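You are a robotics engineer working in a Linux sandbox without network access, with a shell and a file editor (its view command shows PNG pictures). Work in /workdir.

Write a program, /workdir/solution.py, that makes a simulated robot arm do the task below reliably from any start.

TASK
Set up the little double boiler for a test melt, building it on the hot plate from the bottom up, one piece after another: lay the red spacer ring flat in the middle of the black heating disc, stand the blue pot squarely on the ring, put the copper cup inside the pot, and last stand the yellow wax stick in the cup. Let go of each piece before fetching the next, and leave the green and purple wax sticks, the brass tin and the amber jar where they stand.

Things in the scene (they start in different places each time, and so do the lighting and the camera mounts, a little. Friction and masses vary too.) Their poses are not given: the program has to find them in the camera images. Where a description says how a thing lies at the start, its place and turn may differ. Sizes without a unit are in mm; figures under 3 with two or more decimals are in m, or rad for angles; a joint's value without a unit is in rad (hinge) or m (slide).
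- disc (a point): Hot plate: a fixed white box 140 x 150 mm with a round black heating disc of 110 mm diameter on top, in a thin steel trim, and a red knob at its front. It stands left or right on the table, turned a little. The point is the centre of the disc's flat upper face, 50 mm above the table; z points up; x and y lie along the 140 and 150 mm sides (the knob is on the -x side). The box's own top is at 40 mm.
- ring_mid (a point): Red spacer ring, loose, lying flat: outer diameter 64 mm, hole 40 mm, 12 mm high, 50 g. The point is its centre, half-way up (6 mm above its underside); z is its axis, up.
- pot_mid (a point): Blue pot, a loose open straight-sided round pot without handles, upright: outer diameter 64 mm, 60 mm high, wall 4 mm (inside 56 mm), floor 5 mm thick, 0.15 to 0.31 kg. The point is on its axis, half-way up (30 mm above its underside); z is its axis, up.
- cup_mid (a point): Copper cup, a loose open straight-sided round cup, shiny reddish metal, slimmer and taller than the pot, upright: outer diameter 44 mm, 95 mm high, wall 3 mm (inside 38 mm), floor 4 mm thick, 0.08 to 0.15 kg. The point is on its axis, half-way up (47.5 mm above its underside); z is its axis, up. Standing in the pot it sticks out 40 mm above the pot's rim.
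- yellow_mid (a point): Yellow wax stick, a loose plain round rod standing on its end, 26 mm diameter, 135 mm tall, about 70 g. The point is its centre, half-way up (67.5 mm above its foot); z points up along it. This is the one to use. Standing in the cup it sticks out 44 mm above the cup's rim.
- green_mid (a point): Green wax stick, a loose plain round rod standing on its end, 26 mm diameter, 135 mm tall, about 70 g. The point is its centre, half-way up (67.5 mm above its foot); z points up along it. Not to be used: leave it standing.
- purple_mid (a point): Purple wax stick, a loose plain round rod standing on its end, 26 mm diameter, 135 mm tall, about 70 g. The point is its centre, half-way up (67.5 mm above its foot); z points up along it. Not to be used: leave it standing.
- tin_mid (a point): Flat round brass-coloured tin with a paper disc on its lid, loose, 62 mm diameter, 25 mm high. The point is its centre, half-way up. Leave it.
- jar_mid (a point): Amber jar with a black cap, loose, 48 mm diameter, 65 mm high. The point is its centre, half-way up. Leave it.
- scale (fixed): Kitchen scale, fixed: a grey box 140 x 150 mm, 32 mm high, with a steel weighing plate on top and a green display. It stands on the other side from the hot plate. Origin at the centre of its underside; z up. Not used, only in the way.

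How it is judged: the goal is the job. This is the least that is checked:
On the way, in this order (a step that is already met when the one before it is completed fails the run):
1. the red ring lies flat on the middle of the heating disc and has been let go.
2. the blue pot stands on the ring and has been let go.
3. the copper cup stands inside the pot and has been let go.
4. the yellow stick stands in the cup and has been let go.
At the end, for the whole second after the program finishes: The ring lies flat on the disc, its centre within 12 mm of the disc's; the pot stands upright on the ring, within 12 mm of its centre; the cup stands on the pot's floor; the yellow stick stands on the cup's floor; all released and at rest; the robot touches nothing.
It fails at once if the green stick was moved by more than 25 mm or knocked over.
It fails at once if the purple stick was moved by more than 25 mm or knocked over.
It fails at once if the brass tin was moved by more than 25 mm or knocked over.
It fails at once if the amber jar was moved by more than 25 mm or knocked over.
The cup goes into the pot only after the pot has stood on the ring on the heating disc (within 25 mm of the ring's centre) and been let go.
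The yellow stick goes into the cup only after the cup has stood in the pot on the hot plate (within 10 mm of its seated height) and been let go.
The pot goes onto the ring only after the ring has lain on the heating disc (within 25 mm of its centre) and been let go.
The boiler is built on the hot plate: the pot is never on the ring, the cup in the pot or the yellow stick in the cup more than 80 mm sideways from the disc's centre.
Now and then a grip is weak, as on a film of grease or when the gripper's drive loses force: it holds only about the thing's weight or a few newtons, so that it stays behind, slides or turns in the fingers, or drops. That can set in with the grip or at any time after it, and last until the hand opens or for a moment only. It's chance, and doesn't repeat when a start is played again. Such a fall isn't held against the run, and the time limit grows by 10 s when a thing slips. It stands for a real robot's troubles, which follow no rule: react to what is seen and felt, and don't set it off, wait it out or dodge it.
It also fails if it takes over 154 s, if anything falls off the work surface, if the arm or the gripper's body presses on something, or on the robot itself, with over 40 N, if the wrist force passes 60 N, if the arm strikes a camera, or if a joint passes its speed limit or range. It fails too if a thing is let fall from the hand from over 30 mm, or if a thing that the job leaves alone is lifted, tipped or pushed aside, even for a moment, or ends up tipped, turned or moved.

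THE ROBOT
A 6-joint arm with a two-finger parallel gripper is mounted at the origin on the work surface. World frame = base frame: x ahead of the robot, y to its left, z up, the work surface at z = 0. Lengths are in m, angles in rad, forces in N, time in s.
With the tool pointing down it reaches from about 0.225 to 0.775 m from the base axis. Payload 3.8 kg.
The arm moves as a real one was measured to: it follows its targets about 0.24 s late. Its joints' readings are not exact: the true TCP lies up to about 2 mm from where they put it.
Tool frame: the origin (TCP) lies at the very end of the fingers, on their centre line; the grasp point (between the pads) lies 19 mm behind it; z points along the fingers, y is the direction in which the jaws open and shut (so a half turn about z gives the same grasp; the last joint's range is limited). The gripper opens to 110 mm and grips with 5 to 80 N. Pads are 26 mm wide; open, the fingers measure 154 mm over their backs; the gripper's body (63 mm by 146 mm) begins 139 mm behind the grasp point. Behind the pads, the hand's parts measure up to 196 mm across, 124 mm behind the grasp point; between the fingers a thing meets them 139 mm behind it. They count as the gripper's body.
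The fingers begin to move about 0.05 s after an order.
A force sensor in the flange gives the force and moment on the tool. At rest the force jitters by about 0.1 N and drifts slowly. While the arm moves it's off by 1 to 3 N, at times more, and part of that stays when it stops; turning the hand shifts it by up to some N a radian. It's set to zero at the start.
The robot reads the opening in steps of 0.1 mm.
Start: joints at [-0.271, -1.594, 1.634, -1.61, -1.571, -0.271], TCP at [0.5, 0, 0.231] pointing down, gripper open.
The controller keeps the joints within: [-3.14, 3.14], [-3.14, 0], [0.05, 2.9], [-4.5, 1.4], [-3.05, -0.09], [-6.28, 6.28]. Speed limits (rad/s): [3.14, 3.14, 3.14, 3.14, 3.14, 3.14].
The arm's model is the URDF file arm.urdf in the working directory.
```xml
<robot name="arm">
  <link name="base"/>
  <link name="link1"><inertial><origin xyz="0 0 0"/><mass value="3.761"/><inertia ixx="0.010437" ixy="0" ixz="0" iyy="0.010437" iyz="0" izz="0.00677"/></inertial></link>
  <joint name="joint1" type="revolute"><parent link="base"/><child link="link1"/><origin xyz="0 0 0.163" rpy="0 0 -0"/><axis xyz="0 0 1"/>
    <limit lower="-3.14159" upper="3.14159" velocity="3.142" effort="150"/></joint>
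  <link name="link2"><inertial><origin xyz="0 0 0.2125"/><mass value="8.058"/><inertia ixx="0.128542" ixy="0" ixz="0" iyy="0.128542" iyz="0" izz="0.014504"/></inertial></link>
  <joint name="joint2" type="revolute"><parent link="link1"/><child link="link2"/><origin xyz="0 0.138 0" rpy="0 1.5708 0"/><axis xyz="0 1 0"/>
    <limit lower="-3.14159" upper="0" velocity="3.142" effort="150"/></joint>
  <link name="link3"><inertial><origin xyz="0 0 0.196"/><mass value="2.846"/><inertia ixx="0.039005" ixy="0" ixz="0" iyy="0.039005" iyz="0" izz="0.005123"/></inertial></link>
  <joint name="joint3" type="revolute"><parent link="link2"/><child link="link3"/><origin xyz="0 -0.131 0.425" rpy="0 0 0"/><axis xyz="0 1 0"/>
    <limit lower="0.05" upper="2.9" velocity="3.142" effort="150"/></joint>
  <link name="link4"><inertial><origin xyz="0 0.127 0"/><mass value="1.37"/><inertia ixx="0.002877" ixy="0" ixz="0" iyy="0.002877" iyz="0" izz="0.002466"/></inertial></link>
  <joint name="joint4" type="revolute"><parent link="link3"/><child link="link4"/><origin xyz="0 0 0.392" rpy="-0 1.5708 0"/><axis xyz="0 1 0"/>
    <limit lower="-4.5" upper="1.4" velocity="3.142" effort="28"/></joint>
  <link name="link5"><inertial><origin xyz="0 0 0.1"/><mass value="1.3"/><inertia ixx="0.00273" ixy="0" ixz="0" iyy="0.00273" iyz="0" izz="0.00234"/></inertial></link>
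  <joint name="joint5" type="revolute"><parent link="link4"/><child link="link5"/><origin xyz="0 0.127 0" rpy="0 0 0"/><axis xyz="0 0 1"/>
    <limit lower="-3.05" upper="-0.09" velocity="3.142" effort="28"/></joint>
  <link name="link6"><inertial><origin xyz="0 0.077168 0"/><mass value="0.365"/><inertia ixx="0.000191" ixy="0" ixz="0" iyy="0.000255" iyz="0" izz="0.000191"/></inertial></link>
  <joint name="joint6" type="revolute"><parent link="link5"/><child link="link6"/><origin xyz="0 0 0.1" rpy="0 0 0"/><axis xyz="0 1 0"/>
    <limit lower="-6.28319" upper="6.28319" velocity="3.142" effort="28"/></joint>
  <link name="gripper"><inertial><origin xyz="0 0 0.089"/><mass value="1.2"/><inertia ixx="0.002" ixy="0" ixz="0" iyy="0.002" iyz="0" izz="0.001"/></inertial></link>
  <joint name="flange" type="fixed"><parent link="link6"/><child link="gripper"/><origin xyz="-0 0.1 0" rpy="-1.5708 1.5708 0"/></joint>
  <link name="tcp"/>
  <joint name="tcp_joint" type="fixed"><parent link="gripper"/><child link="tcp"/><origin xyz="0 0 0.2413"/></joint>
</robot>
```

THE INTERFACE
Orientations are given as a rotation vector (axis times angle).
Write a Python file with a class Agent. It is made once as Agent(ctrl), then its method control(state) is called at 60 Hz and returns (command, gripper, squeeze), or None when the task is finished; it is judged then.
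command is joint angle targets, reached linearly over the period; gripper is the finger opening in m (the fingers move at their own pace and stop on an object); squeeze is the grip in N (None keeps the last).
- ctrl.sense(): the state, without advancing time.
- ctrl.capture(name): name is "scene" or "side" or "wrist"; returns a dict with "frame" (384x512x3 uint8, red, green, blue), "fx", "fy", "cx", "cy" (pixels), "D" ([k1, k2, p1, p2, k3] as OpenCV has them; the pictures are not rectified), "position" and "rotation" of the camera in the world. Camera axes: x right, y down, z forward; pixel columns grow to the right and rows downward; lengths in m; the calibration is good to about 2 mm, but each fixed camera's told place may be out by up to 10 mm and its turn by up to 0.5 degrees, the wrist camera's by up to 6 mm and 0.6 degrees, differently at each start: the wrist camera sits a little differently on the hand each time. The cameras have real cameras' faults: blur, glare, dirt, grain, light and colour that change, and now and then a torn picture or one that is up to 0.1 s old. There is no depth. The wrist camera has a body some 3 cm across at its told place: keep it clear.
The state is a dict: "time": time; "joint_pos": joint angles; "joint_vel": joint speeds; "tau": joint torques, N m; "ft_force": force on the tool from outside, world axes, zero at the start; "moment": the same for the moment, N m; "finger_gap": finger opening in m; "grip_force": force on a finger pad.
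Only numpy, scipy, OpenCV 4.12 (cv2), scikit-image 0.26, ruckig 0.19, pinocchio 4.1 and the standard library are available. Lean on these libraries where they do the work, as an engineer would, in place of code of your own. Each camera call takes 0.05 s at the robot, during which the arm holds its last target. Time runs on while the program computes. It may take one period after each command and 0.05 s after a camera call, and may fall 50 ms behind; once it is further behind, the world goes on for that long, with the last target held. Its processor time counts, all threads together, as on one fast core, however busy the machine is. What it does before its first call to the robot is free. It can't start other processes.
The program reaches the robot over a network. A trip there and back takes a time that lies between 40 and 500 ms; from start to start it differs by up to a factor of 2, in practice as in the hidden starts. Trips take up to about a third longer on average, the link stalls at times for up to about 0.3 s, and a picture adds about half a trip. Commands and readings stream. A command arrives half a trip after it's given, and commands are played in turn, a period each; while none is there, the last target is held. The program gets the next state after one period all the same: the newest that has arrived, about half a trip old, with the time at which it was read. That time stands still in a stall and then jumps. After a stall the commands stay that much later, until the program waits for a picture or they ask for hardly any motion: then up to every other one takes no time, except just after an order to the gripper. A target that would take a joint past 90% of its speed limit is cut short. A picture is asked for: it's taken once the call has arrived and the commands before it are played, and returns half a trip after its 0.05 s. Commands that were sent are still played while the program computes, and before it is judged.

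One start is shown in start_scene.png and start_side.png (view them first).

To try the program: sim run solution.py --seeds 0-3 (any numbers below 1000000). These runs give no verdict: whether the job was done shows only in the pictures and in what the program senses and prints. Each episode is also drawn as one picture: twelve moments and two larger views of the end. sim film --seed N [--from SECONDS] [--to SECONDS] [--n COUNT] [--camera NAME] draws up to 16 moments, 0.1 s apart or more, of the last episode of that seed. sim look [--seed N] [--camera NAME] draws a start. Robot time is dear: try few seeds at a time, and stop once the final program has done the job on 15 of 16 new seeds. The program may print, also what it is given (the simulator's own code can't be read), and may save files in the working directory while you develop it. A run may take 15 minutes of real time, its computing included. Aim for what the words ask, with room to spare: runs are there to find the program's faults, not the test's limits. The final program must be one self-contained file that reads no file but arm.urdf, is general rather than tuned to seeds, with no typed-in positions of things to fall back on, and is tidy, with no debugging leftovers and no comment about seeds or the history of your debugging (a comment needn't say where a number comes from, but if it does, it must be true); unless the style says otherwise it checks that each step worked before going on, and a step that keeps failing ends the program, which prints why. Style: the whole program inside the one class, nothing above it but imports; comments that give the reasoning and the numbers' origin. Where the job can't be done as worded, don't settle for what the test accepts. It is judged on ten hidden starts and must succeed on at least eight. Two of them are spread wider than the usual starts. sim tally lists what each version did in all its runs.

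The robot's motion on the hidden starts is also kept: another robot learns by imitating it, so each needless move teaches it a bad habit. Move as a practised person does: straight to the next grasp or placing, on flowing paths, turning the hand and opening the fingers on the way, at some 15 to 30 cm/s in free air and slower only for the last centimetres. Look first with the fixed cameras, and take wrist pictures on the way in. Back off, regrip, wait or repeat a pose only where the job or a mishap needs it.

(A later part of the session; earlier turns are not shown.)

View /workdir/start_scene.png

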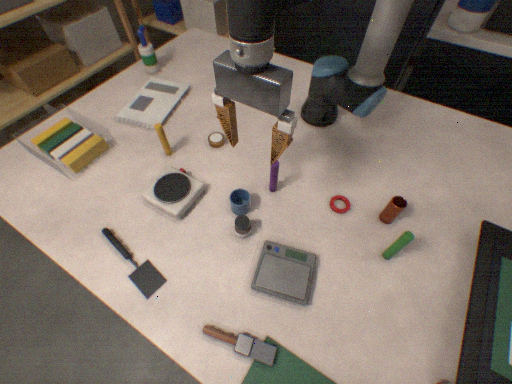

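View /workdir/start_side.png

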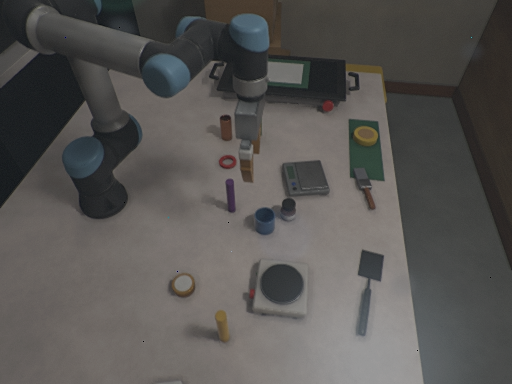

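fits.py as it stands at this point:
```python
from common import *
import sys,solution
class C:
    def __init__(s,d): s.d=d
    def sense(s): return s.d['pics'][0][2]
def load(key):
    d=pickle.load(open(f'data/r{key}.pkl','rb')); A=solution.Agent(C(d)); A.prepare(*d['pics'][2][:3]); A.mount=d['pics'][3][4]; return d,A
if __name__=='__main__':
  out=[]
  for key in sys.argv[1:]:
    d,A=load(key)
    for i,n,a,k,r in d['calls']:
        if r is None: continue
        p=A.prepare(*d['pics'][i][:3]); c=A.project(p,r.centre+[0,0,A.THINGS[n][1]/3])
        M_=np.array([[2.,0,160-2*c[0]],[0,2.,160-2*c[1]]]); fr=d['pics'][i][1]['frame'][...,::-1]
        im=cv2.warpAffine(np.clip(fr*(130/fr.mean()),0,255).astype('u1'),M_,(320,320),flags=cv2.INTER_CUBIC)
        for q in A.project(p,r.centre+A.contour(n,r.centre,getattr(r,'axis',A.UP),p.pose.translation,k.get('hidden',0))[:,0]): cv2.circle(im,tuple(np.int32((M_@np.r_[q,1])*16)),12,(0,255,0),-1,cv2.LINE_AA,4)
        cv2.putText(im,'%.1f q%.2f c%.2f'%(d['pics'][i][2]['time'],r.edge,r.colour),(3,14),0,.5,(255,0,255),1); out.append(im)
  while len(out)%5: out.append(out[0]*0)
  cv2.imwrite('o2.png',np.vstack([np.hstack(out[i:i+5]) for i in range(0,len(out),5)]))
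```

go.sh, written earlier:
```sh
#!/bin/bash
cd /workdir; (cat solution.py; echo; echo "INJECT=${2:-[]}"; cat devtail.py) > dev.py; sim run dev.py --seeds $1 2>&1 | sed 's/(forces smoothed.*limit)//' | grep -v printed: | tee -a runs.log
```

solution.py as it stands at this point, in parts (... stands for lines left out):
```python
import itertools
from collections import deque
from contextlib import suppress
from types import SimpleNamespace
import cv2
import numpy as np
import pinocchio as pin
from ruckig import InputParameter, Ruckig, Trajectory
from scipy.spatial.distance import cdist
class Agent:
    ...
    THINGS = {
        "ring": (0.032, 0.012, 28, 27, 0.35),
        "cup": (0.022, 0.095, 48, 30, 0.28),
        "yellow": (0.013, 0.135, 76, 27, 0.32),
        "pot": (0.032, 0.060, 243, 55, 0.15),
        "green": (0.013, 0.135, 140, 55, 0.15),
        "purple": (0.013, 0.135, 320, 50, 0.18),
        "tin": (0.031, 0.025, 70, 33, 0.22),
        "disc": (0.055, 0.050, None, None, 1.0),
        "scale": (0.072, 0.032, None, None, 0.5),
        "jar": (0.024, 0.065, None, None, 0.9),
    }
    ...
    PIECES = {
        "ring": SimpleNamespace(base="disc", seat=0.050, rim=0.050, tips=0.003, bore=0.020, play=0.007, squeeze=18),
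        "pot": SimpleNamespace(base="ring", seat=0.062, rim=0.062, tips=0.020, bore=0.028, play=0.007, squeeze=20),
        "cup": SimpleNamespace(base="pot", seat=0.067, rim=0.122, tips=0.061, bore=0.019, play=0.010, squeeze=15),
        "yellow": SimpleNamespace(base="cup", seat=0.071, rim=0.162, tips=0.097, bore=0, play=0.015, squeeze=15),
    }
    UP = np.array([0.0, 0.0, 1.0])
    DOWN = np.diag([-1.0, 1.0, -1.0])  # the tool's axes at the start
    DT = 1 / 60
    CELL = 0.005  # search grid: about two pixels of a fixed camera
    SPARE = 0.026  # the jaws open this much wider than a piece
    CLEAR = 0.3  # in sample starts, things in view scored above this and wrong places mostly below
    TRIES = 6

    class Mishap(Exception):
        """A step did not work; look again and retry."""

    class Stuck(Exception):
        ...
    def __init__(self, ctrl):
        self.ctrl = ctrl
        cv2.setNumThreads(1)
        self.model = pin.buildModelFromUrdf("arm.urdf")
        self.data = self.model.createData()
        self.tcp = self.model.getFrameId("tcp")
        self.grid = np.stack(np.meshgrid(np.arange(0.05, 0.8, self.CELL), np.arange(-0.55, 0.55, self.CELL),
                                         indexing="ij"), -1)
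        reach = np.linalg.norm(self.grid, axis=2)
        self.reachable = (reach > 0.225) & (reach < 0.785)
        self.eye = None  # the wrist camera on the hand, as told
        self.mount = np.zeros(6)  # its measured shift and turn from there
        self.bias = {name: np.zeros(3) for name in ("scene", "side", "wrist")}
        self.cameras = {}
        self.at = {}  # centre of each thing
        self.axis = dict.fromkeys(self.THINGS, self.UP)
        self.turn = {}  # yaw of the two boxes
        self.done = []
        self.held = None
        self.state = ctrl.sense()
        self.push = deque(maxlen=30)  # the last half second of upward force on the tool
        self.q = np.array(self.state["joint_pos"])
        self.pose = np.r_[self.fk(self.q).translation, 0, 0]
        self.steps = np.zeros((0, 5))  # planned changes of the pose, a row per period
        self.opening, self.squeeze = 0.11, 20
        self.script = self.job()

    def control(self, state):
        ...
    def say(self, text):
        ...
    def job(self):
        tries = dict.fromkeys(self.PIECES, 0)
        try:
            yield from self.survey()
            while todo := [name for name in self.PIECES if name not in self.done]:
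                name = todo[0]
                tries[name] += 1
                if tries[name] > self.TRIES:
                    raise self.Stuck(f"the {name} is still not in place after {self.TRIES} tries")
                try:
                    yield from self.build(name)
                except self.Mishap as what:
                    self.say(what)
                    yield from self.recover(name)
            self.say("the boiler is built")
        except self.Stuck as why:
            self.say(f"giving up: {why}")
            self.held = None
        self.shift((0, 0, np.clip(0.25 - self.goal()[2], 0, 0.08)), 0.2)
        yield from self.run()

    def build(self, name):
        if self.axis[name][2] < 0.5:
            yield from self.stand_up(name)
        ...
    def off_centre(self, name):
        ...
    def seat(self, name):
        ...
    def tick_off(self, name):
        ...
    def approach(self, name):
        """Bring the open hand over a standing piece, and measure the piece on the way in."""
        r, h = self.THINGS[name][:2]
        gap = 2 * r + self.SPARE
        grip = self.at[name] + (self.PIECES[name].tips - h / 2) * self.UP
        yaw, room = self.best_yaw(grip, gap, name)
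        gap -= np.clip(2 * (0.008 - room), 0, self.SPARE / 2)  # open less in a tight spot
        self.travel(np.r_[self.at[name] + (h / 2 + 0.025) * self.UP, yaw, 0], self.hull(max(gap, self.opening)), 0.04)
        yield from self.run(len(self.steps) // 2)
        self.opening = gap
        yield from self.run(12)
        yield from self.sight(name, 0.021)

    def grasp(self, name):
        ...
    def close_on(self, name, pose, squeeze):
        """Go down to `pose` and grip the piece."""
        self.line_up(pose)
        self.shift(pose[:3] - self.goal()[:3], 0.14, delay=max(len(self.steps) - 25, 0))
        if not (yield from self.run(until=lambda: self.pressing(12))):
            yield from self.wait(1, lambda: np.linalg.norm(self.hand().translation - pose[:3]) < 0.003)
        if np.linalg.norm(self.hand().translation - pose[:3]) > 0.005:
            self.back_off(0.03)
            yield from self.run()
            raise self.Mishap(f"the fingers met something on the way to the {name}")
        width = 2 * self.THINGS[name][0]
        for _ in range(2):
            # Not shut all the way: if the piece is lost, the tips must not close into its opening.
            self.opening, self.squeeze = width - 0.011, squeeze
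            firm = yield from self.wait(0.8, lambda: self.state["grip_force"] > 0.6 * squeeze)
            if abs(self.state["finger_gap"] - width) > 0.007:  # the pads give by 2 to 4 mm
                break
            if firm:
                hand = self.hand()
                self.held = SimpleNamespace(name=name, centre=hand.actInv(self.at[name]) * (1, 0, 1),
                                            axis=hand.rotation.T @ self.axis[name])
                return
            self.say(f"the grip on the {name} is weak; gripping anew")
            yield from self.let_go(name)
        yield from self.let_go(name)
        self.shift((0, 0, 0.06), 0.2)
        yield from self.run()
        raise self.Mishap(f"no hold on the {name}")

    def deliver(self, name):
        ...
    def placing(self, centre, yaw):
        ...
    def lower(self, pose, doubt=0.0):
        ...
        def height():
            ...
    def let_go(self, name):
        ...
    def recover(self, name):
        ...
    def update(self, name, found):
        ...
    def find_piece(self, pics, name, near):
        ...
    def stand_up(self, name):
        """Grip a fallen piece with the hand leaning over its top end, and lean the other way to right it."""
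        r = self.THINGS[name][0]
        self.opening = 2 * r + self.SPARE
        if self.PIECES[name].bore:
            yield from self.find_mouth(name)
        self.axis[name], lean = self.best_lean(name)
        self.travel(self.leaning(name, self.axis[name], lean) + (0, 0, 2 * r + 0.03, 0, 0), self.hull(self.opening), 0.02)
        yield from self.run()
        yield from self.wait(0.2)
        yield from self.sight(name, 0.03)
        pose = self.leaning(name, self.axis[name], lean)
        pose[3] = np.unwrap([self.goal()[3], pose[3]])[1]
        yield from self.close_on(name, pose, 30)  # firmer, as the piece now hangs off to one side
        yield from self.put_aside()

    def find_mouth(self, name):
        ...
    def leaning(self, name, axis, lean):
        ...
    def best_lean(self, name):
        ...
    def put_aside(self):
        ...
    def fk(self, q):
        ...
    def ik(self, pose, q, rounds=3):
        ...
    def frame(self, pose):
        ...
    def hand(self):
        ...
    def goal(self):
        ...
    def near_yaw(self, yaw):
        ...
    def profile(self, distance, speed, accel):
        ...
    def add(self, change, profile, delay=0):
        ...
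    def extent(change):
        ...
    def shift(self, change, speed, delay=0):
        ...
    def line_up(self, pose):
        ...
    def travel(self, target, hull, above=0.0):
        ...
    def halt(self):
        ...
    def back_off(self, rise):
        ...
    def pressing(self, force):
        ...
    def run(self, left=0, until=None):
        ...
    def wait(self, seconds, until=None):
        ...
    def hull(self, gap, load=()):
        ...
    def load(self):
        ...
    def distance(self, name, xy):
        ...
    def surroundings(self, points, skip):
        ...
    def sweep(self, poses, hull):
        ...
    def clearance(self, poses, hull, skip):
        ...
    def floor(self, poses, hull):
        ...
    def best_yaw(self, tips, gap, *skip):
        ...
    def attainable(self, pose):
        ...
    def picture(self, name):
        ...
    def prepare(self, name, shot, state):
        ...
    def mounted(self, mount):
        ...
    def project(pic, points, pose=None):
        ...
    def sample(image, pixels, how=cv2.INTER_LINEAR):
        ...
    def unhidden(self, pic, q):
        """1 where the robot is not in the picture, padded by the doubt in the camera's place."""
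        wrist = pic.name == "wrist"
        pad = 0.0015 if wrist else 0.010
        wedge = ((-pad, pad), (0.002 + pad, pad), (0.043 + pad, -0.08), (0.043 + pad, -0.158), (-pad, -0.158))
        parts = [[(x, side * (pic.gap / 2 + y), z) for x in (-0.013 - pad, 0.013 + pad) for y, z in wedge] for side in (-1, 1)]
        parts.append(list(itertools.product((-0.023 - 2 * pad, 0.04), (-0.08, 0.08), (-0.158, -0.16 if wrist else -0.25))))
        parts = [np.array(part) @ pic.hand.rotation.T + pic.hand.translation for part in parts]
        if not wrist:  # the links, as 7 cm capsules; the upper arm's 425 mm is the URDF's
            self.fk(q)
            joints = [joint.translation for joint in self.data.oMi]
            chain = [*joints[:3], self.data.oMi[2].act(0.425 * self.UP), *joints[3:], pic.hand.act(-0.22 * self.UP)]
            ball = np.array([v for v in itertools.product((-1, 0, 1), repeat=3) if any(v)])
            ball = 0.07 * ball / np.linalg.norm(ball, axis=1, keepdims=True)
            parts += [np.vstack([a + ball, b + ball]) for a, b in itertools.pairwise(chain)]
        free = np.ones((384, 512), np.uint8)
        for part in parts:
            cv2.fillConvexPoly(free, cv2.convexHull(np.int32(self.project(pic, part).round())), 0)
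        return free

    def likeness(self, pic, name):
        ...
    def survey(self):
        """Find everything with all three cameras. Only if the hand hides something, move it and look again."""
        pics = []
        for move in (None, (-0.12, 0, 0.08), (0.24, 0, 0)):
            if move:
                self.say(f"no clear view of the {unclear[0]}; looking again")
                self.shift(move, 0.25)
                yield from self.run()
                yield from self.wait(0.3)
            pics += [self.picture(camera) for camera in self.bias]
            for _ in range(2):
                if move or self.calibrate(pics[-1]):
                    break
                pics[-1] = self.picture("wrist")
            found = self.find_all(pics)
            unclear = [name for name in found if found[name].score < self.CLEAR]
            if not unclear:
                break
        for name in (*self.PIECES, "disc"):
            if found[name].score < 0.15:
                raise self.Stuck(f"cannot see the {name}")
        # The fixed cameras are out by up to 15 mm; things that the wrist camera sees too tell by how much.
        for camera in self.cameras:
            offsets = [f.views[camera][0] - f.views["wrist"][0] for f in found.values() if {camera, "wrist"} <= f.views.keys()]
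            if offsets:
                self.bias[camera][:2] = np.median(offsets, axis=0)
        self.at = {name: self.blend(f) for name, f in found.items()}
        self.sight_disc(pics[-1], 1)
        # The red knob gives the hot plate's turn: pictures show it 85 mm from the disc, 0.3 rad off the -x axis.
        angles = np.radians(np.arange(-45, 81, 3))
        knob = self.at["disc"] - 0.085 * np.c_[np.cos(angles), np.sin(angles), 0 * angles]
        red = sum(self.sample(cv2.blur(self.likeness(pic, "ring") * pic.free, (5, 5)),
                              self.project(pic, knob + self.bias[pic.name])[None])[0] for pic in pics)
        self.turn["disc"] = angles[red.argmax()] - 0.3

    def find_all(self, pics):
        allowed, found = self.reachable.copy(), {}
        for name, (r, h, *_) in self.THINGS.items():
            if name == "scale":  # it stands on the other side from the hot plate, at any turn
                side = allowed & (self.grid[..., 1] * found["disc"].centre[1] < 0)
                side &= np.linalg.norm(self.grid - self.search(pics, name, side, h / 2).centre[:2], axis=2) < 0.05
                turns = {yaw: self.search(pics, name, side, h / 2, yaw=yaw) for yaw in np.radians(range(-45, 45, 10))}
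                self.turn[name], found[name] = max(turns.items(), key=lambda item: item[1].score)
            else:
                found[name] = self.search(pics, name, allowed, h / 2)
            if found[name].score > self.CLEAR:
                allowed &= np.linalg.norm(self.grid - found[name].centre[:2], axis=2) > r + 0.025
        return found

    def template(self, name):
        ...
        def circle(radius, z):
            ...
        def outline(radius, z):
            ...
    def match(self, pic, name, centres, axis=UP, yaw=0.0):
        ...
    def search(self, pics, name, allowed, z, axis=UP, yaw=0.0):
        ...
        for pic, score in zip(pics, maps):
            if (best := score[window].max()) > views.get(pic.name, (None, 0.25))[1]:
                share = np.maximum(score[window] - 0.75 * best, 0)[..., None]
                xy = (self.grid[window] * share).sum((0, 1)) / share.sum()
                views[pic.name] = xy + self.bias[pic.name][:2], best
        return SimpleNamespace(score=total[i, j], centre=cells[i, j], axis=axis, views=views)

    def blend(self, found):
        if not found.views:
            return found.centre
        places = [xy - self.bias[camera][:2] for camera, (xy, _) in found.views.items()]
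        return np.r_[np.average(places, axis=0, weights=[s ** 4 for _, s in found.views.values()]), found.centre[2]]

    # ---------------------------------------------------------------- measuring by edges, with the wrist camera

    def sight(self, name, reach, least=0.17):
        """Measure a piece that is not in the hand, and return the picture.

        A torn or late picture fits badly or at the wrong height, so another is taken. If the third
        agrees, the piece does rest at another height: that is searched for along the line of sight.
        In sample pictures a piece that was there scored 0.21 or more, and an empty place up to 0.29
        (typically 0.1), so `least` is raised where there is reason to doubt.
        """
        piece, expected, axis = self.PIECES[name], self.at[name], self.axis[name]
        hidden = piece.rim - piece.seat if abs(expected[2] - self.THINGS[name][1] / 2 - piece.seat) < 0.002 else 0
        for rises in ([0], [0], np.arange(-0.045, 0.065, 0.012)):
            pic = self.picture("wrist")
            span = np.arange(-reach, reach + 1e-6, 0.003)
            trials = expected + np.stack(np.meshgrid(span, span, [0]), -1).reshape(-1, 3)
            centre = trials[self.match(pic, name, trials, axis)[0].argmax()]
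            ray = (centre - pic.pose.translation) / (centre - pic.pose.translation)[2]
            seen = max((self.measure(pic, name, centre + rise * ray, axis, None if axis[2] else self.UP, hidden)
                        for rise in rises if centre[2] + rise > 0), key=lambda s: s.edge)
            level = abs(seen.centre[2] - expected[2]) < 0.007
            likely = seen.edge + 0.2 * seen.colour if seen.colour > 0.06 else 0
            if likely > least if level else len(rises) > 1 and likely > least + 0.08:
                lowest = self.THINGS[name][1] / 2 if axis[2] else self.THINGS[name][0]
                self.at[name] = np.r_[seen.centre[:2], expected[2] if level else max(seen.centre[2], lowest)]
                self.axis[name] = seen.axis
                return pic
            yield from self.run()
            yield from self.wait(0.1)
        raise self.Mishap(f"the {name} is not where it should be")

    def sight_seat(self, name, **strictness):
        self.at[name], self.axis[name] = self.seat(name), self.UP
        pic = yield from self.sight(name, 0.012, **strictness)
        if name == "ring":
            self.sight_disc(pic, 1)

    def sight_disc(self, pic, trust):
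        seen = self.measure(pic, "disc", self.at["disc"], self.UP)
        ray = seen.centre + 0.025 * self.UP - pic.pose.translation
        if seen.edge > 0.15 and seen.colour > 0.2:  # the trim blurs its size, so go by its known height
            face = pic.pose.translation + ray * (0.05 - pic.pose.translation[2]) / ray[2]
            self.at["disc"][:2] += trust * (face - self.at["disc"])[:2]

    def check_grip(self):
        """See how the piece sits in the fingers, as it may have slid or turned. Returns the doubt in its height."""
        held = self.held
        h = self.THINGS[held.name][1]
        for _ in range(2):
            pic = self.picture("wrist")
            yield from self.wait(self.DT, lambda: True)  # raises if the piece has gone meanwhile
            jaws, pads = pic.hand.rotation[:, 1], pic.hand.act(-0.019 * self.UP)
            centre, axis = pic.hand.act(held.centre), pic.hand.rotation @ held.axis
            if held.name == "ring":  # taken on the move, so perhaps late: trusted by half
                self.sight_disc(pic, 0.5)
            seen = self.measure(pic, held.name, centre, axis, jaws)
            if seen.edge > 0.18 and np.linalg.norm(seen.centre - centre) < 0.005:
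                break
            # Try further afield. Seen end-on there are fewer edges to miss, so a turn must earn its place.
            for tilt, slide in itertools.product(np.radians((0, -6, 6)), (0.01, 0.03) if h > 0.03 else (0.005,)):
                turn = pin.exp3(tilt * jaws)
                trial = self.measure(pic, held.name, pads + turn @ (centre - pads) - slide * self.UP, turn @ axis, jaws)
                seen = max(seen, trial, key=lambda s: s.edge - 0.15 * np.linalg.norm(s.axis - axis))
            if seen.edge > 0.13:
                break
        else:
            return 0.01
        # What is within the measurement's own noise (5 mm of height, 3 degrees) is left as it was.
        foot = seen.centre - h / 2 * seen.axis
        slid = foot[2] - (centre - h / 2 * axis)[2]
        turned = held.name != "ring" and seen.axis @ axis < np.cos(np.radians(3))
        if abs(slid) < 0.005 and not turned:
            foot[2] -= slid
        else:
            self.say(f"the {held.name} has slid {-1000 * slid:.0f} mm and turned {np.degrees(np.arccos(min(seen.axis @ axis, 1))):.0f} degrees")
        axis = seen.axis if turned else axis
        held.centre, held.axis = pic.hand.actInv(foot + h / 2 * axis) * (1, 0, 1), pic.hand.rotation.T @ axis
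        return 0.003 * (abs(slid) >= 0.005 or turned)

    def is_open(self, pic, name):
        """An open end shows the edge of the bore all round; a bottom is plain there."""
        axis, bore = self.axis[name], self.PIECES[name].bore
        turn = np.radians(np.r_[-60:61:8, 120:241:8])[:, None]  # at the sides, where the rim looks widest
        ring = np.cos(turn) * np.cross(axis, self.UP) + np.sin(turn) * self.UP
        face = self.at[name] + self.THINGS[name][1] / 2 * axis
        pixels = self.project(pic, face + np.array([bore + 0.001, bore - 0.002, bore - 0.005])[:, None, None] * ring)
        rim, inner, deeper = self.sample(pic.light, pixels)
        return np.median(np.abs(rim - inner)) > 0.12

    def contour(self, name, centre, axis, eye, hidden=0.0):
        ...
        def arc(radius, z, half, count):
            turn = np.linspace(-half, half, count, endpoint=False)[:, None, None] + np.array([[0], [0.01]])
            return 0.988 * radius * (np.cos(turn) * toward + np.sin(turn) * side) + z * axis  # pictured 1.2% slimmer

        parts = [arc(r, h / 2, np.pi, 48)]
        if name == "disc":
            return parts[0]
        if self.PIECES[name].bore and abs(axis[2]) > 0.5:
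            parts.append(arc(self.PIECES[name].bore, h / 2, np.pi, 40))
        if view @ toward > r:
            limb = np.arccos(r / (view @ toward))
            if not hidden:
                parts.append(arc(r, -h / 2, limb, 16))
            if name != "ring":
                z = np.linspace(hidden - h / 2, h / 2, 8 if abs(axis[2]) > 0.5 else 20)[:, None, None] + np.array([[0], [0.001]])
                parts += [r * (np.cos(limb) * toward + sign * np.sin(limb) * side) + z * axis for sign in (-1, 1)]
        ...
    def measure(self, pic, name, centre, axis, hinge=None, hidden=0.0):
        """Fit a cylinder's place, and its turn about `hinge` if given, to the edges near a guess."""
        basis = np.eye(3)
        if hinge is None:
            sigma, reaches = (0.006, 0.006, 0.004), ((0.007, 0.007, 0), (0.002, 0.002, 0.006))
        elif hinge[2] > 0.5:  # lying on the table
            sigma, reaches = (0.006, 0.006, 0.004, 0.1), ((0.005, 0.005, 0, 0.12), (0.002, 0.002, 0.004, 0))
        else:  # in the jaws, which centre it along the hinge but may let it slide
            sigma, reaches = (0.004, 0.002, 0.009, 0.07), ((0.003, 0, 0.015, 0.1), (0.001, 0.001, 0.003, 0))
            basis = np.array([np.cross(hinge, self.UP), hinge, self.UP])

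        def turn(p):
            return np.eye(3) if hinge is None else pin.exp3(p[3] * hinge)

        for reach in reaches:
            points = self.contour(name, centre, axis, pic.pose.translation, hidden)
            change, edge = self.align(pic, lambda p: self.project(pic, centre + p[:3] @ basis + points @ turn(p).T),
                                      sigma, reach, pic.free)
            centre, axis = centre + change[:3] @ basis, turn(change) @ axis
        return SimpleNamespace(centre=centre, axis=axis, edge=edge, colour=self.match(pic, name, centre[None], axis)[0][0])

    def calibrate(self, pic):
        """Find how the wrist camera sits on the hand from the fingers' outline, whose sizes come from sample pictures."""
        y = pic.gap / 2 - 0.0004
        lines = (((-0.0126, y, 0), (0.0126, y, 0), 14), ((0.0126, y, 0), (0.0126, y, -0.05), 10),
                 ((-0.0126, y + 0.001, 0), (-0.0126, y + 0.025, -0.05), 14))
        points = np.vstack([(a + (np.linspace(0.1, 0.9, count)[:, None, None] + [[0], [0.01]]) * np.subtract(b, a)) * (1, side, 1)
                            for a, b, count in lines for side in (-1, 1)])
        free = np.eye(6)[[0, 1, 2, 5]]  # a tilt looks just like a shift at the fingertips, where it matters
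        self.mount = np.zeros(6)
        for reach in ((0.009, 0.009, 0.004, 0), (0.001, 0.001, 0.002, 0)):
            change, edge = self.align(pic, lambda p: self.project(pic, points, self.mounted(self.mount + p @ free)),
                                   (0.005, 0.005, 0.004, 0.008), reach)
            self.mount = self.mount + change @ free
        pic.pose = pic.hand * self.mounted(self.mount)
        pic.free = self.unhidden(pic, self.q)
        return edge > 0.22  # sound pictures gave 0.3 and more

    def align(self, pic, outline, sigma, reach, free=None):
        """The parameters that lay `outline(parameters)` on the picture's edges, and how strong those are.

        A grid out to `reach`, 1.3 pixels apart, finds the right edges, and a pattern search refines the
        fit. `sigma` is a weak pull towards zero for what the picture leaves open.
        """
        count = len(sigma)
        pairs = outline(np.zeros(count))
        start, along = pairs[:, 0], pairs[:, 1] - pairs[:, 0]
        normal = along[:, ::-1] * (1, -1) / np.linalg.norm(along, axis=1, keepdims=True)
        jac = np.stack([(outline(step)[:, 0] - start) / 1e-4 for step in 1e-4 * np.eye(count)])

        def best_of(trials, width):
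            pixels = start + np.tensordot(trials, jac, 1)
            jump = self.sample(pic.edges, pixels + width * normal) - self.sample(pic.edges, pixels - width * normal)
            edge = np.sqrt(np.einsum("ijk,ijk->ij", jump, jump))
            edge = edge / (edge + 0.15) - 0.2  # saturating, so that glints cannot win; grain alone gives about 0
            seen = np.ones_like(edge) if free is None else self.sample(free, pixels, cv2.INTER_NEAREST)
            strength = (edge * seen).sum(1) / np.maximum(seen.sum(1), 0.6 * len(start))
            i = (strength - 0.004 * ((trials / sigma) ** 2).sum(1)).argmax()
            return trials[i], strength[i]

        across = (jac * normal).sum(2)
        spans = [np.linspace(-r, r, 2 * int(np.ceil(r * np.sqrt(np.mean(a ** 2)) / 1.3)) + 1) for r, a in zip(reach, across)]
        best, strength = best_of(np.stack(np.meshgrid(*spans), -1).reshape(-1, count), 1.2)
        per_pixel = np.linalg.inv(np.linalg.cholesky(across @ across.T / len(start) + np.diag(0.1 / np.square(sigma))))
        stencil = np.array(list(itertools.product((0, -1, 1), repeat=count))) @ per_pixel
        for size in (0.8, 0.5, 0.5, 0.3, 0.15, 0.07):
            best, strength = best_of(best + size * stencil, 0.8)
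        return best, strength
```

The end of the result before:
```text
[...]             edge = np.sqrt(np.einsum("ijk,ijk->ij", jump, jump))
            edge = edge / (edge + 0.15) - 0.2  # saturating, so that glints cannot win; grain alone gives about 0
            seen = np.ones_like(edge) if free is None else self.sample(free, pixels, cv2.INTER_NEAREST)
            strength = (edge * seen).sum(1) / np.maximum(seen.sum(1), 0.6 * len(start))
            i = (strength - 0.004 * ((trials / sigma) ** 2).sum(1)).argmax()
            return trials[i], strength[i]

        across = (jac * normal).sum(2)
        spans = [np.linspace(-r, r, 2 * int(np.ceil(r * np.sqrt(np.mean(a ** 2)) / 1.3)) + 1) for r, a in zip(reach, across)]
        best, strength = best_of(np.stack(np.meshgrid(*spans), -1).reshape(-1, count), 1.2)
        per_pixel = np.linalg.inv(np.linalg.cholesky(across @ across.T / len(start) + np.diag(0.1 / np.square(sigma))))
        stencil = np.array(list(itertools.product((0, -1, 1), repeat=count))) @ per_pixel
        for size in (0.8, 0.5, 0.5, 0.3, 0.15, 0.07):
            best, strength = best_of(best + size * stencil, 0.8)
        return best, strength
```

```bash
cd /workdir; python - <<'E'
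s=open('solution.py').read()
def rep(a,b):
    global s
    assert s.count(a)==1,(s.count(a),a)
    s=s.replace(a,b)
rep("""            yield from self.run()
        yield from self.put_aside()

    def placing""","""            yield from self.run()
        yield from self.put_aside()
        del self.done[-1:]  # the piece below may not be where it was measured: look at it again

    def placing""")
rep("# in sample starts, things in view scored above this and wrong places mostly below","# in sample starts, nearly every true find scored above this and nearly every false one below")
rep("""        self.travel(self.leaning(name, self.axis[name], lean) + (0, 0, 2 * r + 0.03, 0, 0), self.hull(self.opening), 0.02)
""","""        hover = self.leaning(name, self.axis[name], lean) + (0, 0, 2 * r + 0.03, 0, 0)
        self.travel(hover, self.hull(self.opening), 0.02)
""")
rep("""for x in (-0.013 - pad, 0.013 + pad) for y, z in wedge] for side in (-1, 1)]
        parts.append(list(itertools.product((-0.023 - 2 * pad, 0.04), (-0.08, 0.08), (-0.158, -0.16 if wrist else -0.25))))
""","""for x in (-0.013 - pad, 0.013 + pad) for y, z in wedge]
                 for side in (-1, 1)]
        body = (-0.023 - 2 * pad, 0.04), (-0.08, 0.08), (-0.158, -0.16 if wrist else -0.25)
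        parts.append(list(itertools.product(*body)))
""")
rep("""for f in found.values() if {camera, "wrist"} <= f.views.keys()]""","""for f in found.values()
                       if {camera, "wrist"} <= f.views.keys()]""")
rep("self.sight_disc(pics[-1], 1)","self.sight_disc(pics[2], 1)")
rep("""            likely = seen.edge + 0.2 * seen.colour if seen.colour > 0.06 else 0
            if likely > least if level else len(rises) > 1 and likely > least + 0.08:
""","""            score = seen.edge + 0.2 * seen.colour
            if seen.colour > 0.06 and (level and score > least or len(rises) > 1 and score > least + 0.08):
""")
rep("""            self.say(f"the {held.name} has slid {-1000 * slid:.0f} mm and turned {np.degrees(np.arccos(min(seen.axis @ axis, 1))):.0f} degrees")
""","""            self.say(f"the {held.name} has slid {-1000 * slid:.0f} mm and turned {angle:.0f} degrees")
""")
rep("""        turned = held.name != "ring" and seen.axis @ axis < np.cos(np.radians(3))
""","""        angle = np.degrees(np.arccos(min(seen.axis @ axis, 1)))
        turned = angle > 3 and held.name != "ring"  # the ring falls flat by itself, and leaves the tips no room to lean
""")
rep("""np.array([bore + 0.001, bore - 0.002, bore - 0.005])[:, None, None] * ring)
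        rim, inner, deeper = self.sample(pic.light, pixels)
        return np.median(np.abs(rim - inner)) > 0.12
""","""np.array([bore + 0.001, bore - 0.004])[:, None, None] * ring)
        rim, inside = self.sample(pic.light, pixels)
        return np.median(np.abs(rim - inside)) > 0.15  # a difference of log brightness
""")
rep("""                z = np.linspace(hidden - h / 2, h / 2, 8 if abs(axis[2]) > 0.5 else 20)[:, None, None] + np.array([[0], [0.001]])
""","""                z = np.linspace(hidden - h / 2, h / 2, 8 if abs(axis[2]) > 0.5 else 20)[:, None, None] + [[0], [0.001]]
""")
rep("""        return SimpleNamespace(centre=centre, axis=axis, edge=edge, colour=self.match(pic, name, centre[None], axis)[0][0])
""","""        colour = self.match(pic, name, centre[None], axis)[0][0]
        return SimpleNamespace(centre=centre, axis=axis, edge=edge, colour=colour)
""")
rep("""Find how the wrist camera sits on the hand from the fingers' outline, whose sizes come from sample pictures.\"\"\"
        y = pic.gap / 2 - 0.0004
""","""Find how the wrist camera sits on the hand, from the fingers' outline. True if that fitted well.\"\"\"
        # Each finger's tip, inner edge and sloping back, with sizes fitted to twelve sample pictures.
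        y = pic.gap / 2 - 0.0004
""")
rep("""        points = np.vstack([(a + (np.linspace(0.1, 0.9, count)[:, None, None] + [[0], [0.01]]) * np.subtract(b, a)) * (1, side, 1)
                            for a, b, count in lines for side in (-1, 1)])
""","""        points = np.vstack([a + (np.linspace(0.1, 0.9, count)[:, None, None] + [[0], [0.01]]) * np.subtract(b, a)
                            for a, b, count in lines])
        points = np.vstack([points * (1, -1, 1), points])
""")
rep("""                                   (0.005, 0.005, 0.004, 0.008), reach)""","""                                      (0.005, 0.005, 0.004, 0.008), reach)""")
rep("""        spans = [np.linspace(-r, r, 2 * int(np.ceil(r * np.sqrt(np.mean(a ** 2)) / 1.3)) + 1) for r, a in zip(reach, across)]
""","""        counts = np.ceil(reach * np.sqrt(np.mean(across ** 2, axis=1)) / 1.3).astype(int)
        spans = [np.linspace(-r, r, 2 * n + 1) for r, n in zip(reach, counts)]
""")
rep("""        pics = []
        for move""","""        pics, unclear = [], []
        for move""")
rep("""    def sight_seat(self, name, **strictness):
""","""    def sight_seat(self, name, **strictness):
        \"\"\"Measure a piece that should now be in its place. The ring's picture also shows the disc best.\"\"\"
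""")
rep("""    def sight_disc(self, pic, trust):
""","""    def sight_disc(self, pic, trust):
        \"\"\"Move the disc's place by the share `trust` towards where a wrist picture shows it.\"\"\"
""")
rep("""    def blend(self, found):
""","""    def blend(self, found):
        \"\"\"One place from the cameras' separate views, led by the clearest.\"\"\"
""")
rep("""    def find_all(self, pics):
""","""    def find_all(self, pics):
        \"\"\"The best place for each thing; a place that is clearly taken is closed to the rest.\"\"\"
""")
rep("""        yield from self.run(12)
""","""        yield from self.run(12)  # a picture holds up the targets, so take it as the hand slows, without stopping
""")
rep("""        self.cameras = {}
""","""        self.cameras = {}  # where the fixed cameras are
""")
rep("""("scene", "side", "wrist")}
""","""("scene", "side", "wrist")}  # each one's error on the table
""")
rep("""        self.held = None
        self.state = ctrl""","""        self.held = None  # the gripped piece, with its centre and axis in the tool frame
        self.state = ctrl""")
open('solution.py','w').write(s)
E
awk 'length>120{print FILENAME": "FNR": "length}' solution.py
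cat > t11.py <<'E'
from fits import *
for key in ('868396i','862759i','853334i','895763i'):
    d,A=load(key)
    for i,n,a,k,r in d['calls']:
        if n in('pot','cup') and abs(r.axis[2])<.1:
            p=A.prepare(*d['pics'][i][:3]); v=p.pose.translation-r.centre; ax=r.axis*np.sign(r.axis@v); A.at[n]=r.centre;A.axis[n]=ax
            b=A.PIECES[n].bore; turn=np.radians(np.r_[-60:61:8,120:241:8])[:,None]; ring=np.cos(turn)*np.cross(ax,A.UP)+np.sin(turn)*A.UP
            x=A.sample(p.light,A.project(p,r.centre+A.THINGS[n][1]/2*ax+np.array([b+.001,b-.004])[:,None,None]*ring))
            print(key,n,round(d['pics'][i][2]['time'],1),'obliq %.0f'%np.degrees(np.arcsin(ax@v/np.linalg.norm(v))),np.median(abs(x[0]-x[1])),A.is_open(p,n))
print(A.reachable.sum())
E
python t11.py; ./go.sh 5-6 "[('pot',1.0,20,.004),('cup',0.9,20,.004),('yellow',0.9,20,.004)]"
```

```text
868396i pot 22.5 obliq 20 0.5386845 True
868396i cup 45.4 obliq 2 0.51000524 True
862759i cup 22.9 obliq 45 0.08630961 False
853334i cup 23.3 obliq 44 0.07860392 False
853334i cup 25.7 obliq 13 0.5904822 True
895763i cup 23.2 obliq 45 0.7559724 True
895763i cup 24.7 obliq 52 1.3399081 True
27024
seed 5: ran (44.61 s, 1.03 s of it while the program computed)
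  peaks : {'wrist_N': 31.45, 'joint_speed': 0.42}
      7.3 s: the ring is in place, 2 mm off centre
       [dev] 11.87 grip force LOW 7.9 gap 63.2
       [dev] injected pot 12.08
     12.3 s: the pot slipped out of the fingers
       [dev] 12.28 grip force end 0.0 gap 56.0
     13.9 s: the pot is on its side at [0.45  0.166 0.032]
     23.5 s: the pot has slid -13 mm and turned 2 degrees
     24.6 s: the pot is stood down at [0.41 0.2  0.03]
     32.5 s: the pot is in place, 0 mm off centre
       [dev] 36.67 grip force LOW 7.4 gap 42.1
       [dev] injected cup 36.89
     37.1 s: the cup slipped out of the fingers
       [dev] 37.09 grip force end 0.0 gap 36.0
     38.7 s: the cup is on its side at [ 0.603 -0.111  0.022]
     39.7 s: the pot is in place, 0 mm off centre
     42.1 s: giving up: there is no room to grip the fallen cup
    KEY 868396i pics 30 d40/86/12 r42/100/-3 d24/51/-0 r34/71/-1 r41/72/-0 d34/67/3 p32/95/1 p33/99/-4 p29/98/-7 p29/98/-8 p29/98/-11 p49/27/13 p34/93/2 p30/45/-0 p29/80/1 c34/92/3 p34/98/1 c36/96/-4
seed 6: ran (70.64 s, 1.9 s of it while the program computed)
  peaks : {'wrist_N': 14.97, 'joint_speed': 0.48}
      6.0 s: the ring is in place, 1 mm off centre
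       [dev] 10.18 grip force LOW 9.3 gap 61.8
       [dev] injected pot 10.4
     10.6 s: the pot slipped out of the fingers
       [dev] 10.60 grip force end 0.0 gap 56.0
     12.3 s: the pot is upright at [0.616 0.075 0.03 ]
     13.2 s: the ring is in place, 1 mm off centre
     18.6 s: the pot is in place, 2 mm off centre
       [dev] 24.04 grip force LOW 7.4 gap 42.1
       [dev] injected cup 24.26
     24.5 s: the cup slipped out of the fingers
       [dev] 24.46 grip force end 0.0 gap 36.0
     26.1 s: the cup is on its side at [ 0.475 -0.19   0.022]
     34.8 s: the cup has slid 2 mm and turned 5 degrees
     37.6 s: the cup is stood down at [ 0.44  -0.16   0.048]
     44.8 s: the cup is in place, 0 mm off centre
       [dev] 49.77 grip force LOW 0.1 gap 25.2
       [dev] injected yellow 49.98
     50.2 s: the yellow slipped out of the fingers
       [dev] 50.19 grip force end 0.0 gap 17.2
     52.0 s: the yellow is on its side at [ 0.548 -0.066  0.013]
     60.9 s: the yellow is stood down at [ 0.53  -0.07   0.068]
       [dev] 64.71 grip force LOW 6.8 gap 23.5
       [dev] 64.79 grip force end 16.0 gap 22.7
     68.0 s: the yellow is in place, 1 mm off centre
     68.0 s: the boiler is built
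    KEY 862759i pics 42 d35/96/10 r33/92/-2 d22/39/2 r30/87/-2 r36/100/-1 d31/63/1 p26/84/0 r38/96/-0 p27/84/0 p24/48/0 p19/66/3 c29/81/-1 c30/83/-2 c29/89/1 c29/42/-2 c29/81/0 c35/34/-1 c37/63/-2 y26/51/-6 y25/97/-4 y38/64/-1 y25/48/-4 y23/43/-3 y25/61/-0
seed 5 drawn, picture: /workdir/pics/film_64_5.png
seed 6 drawn, picture: /workdir/pics/film_64_6.png
2 run
```

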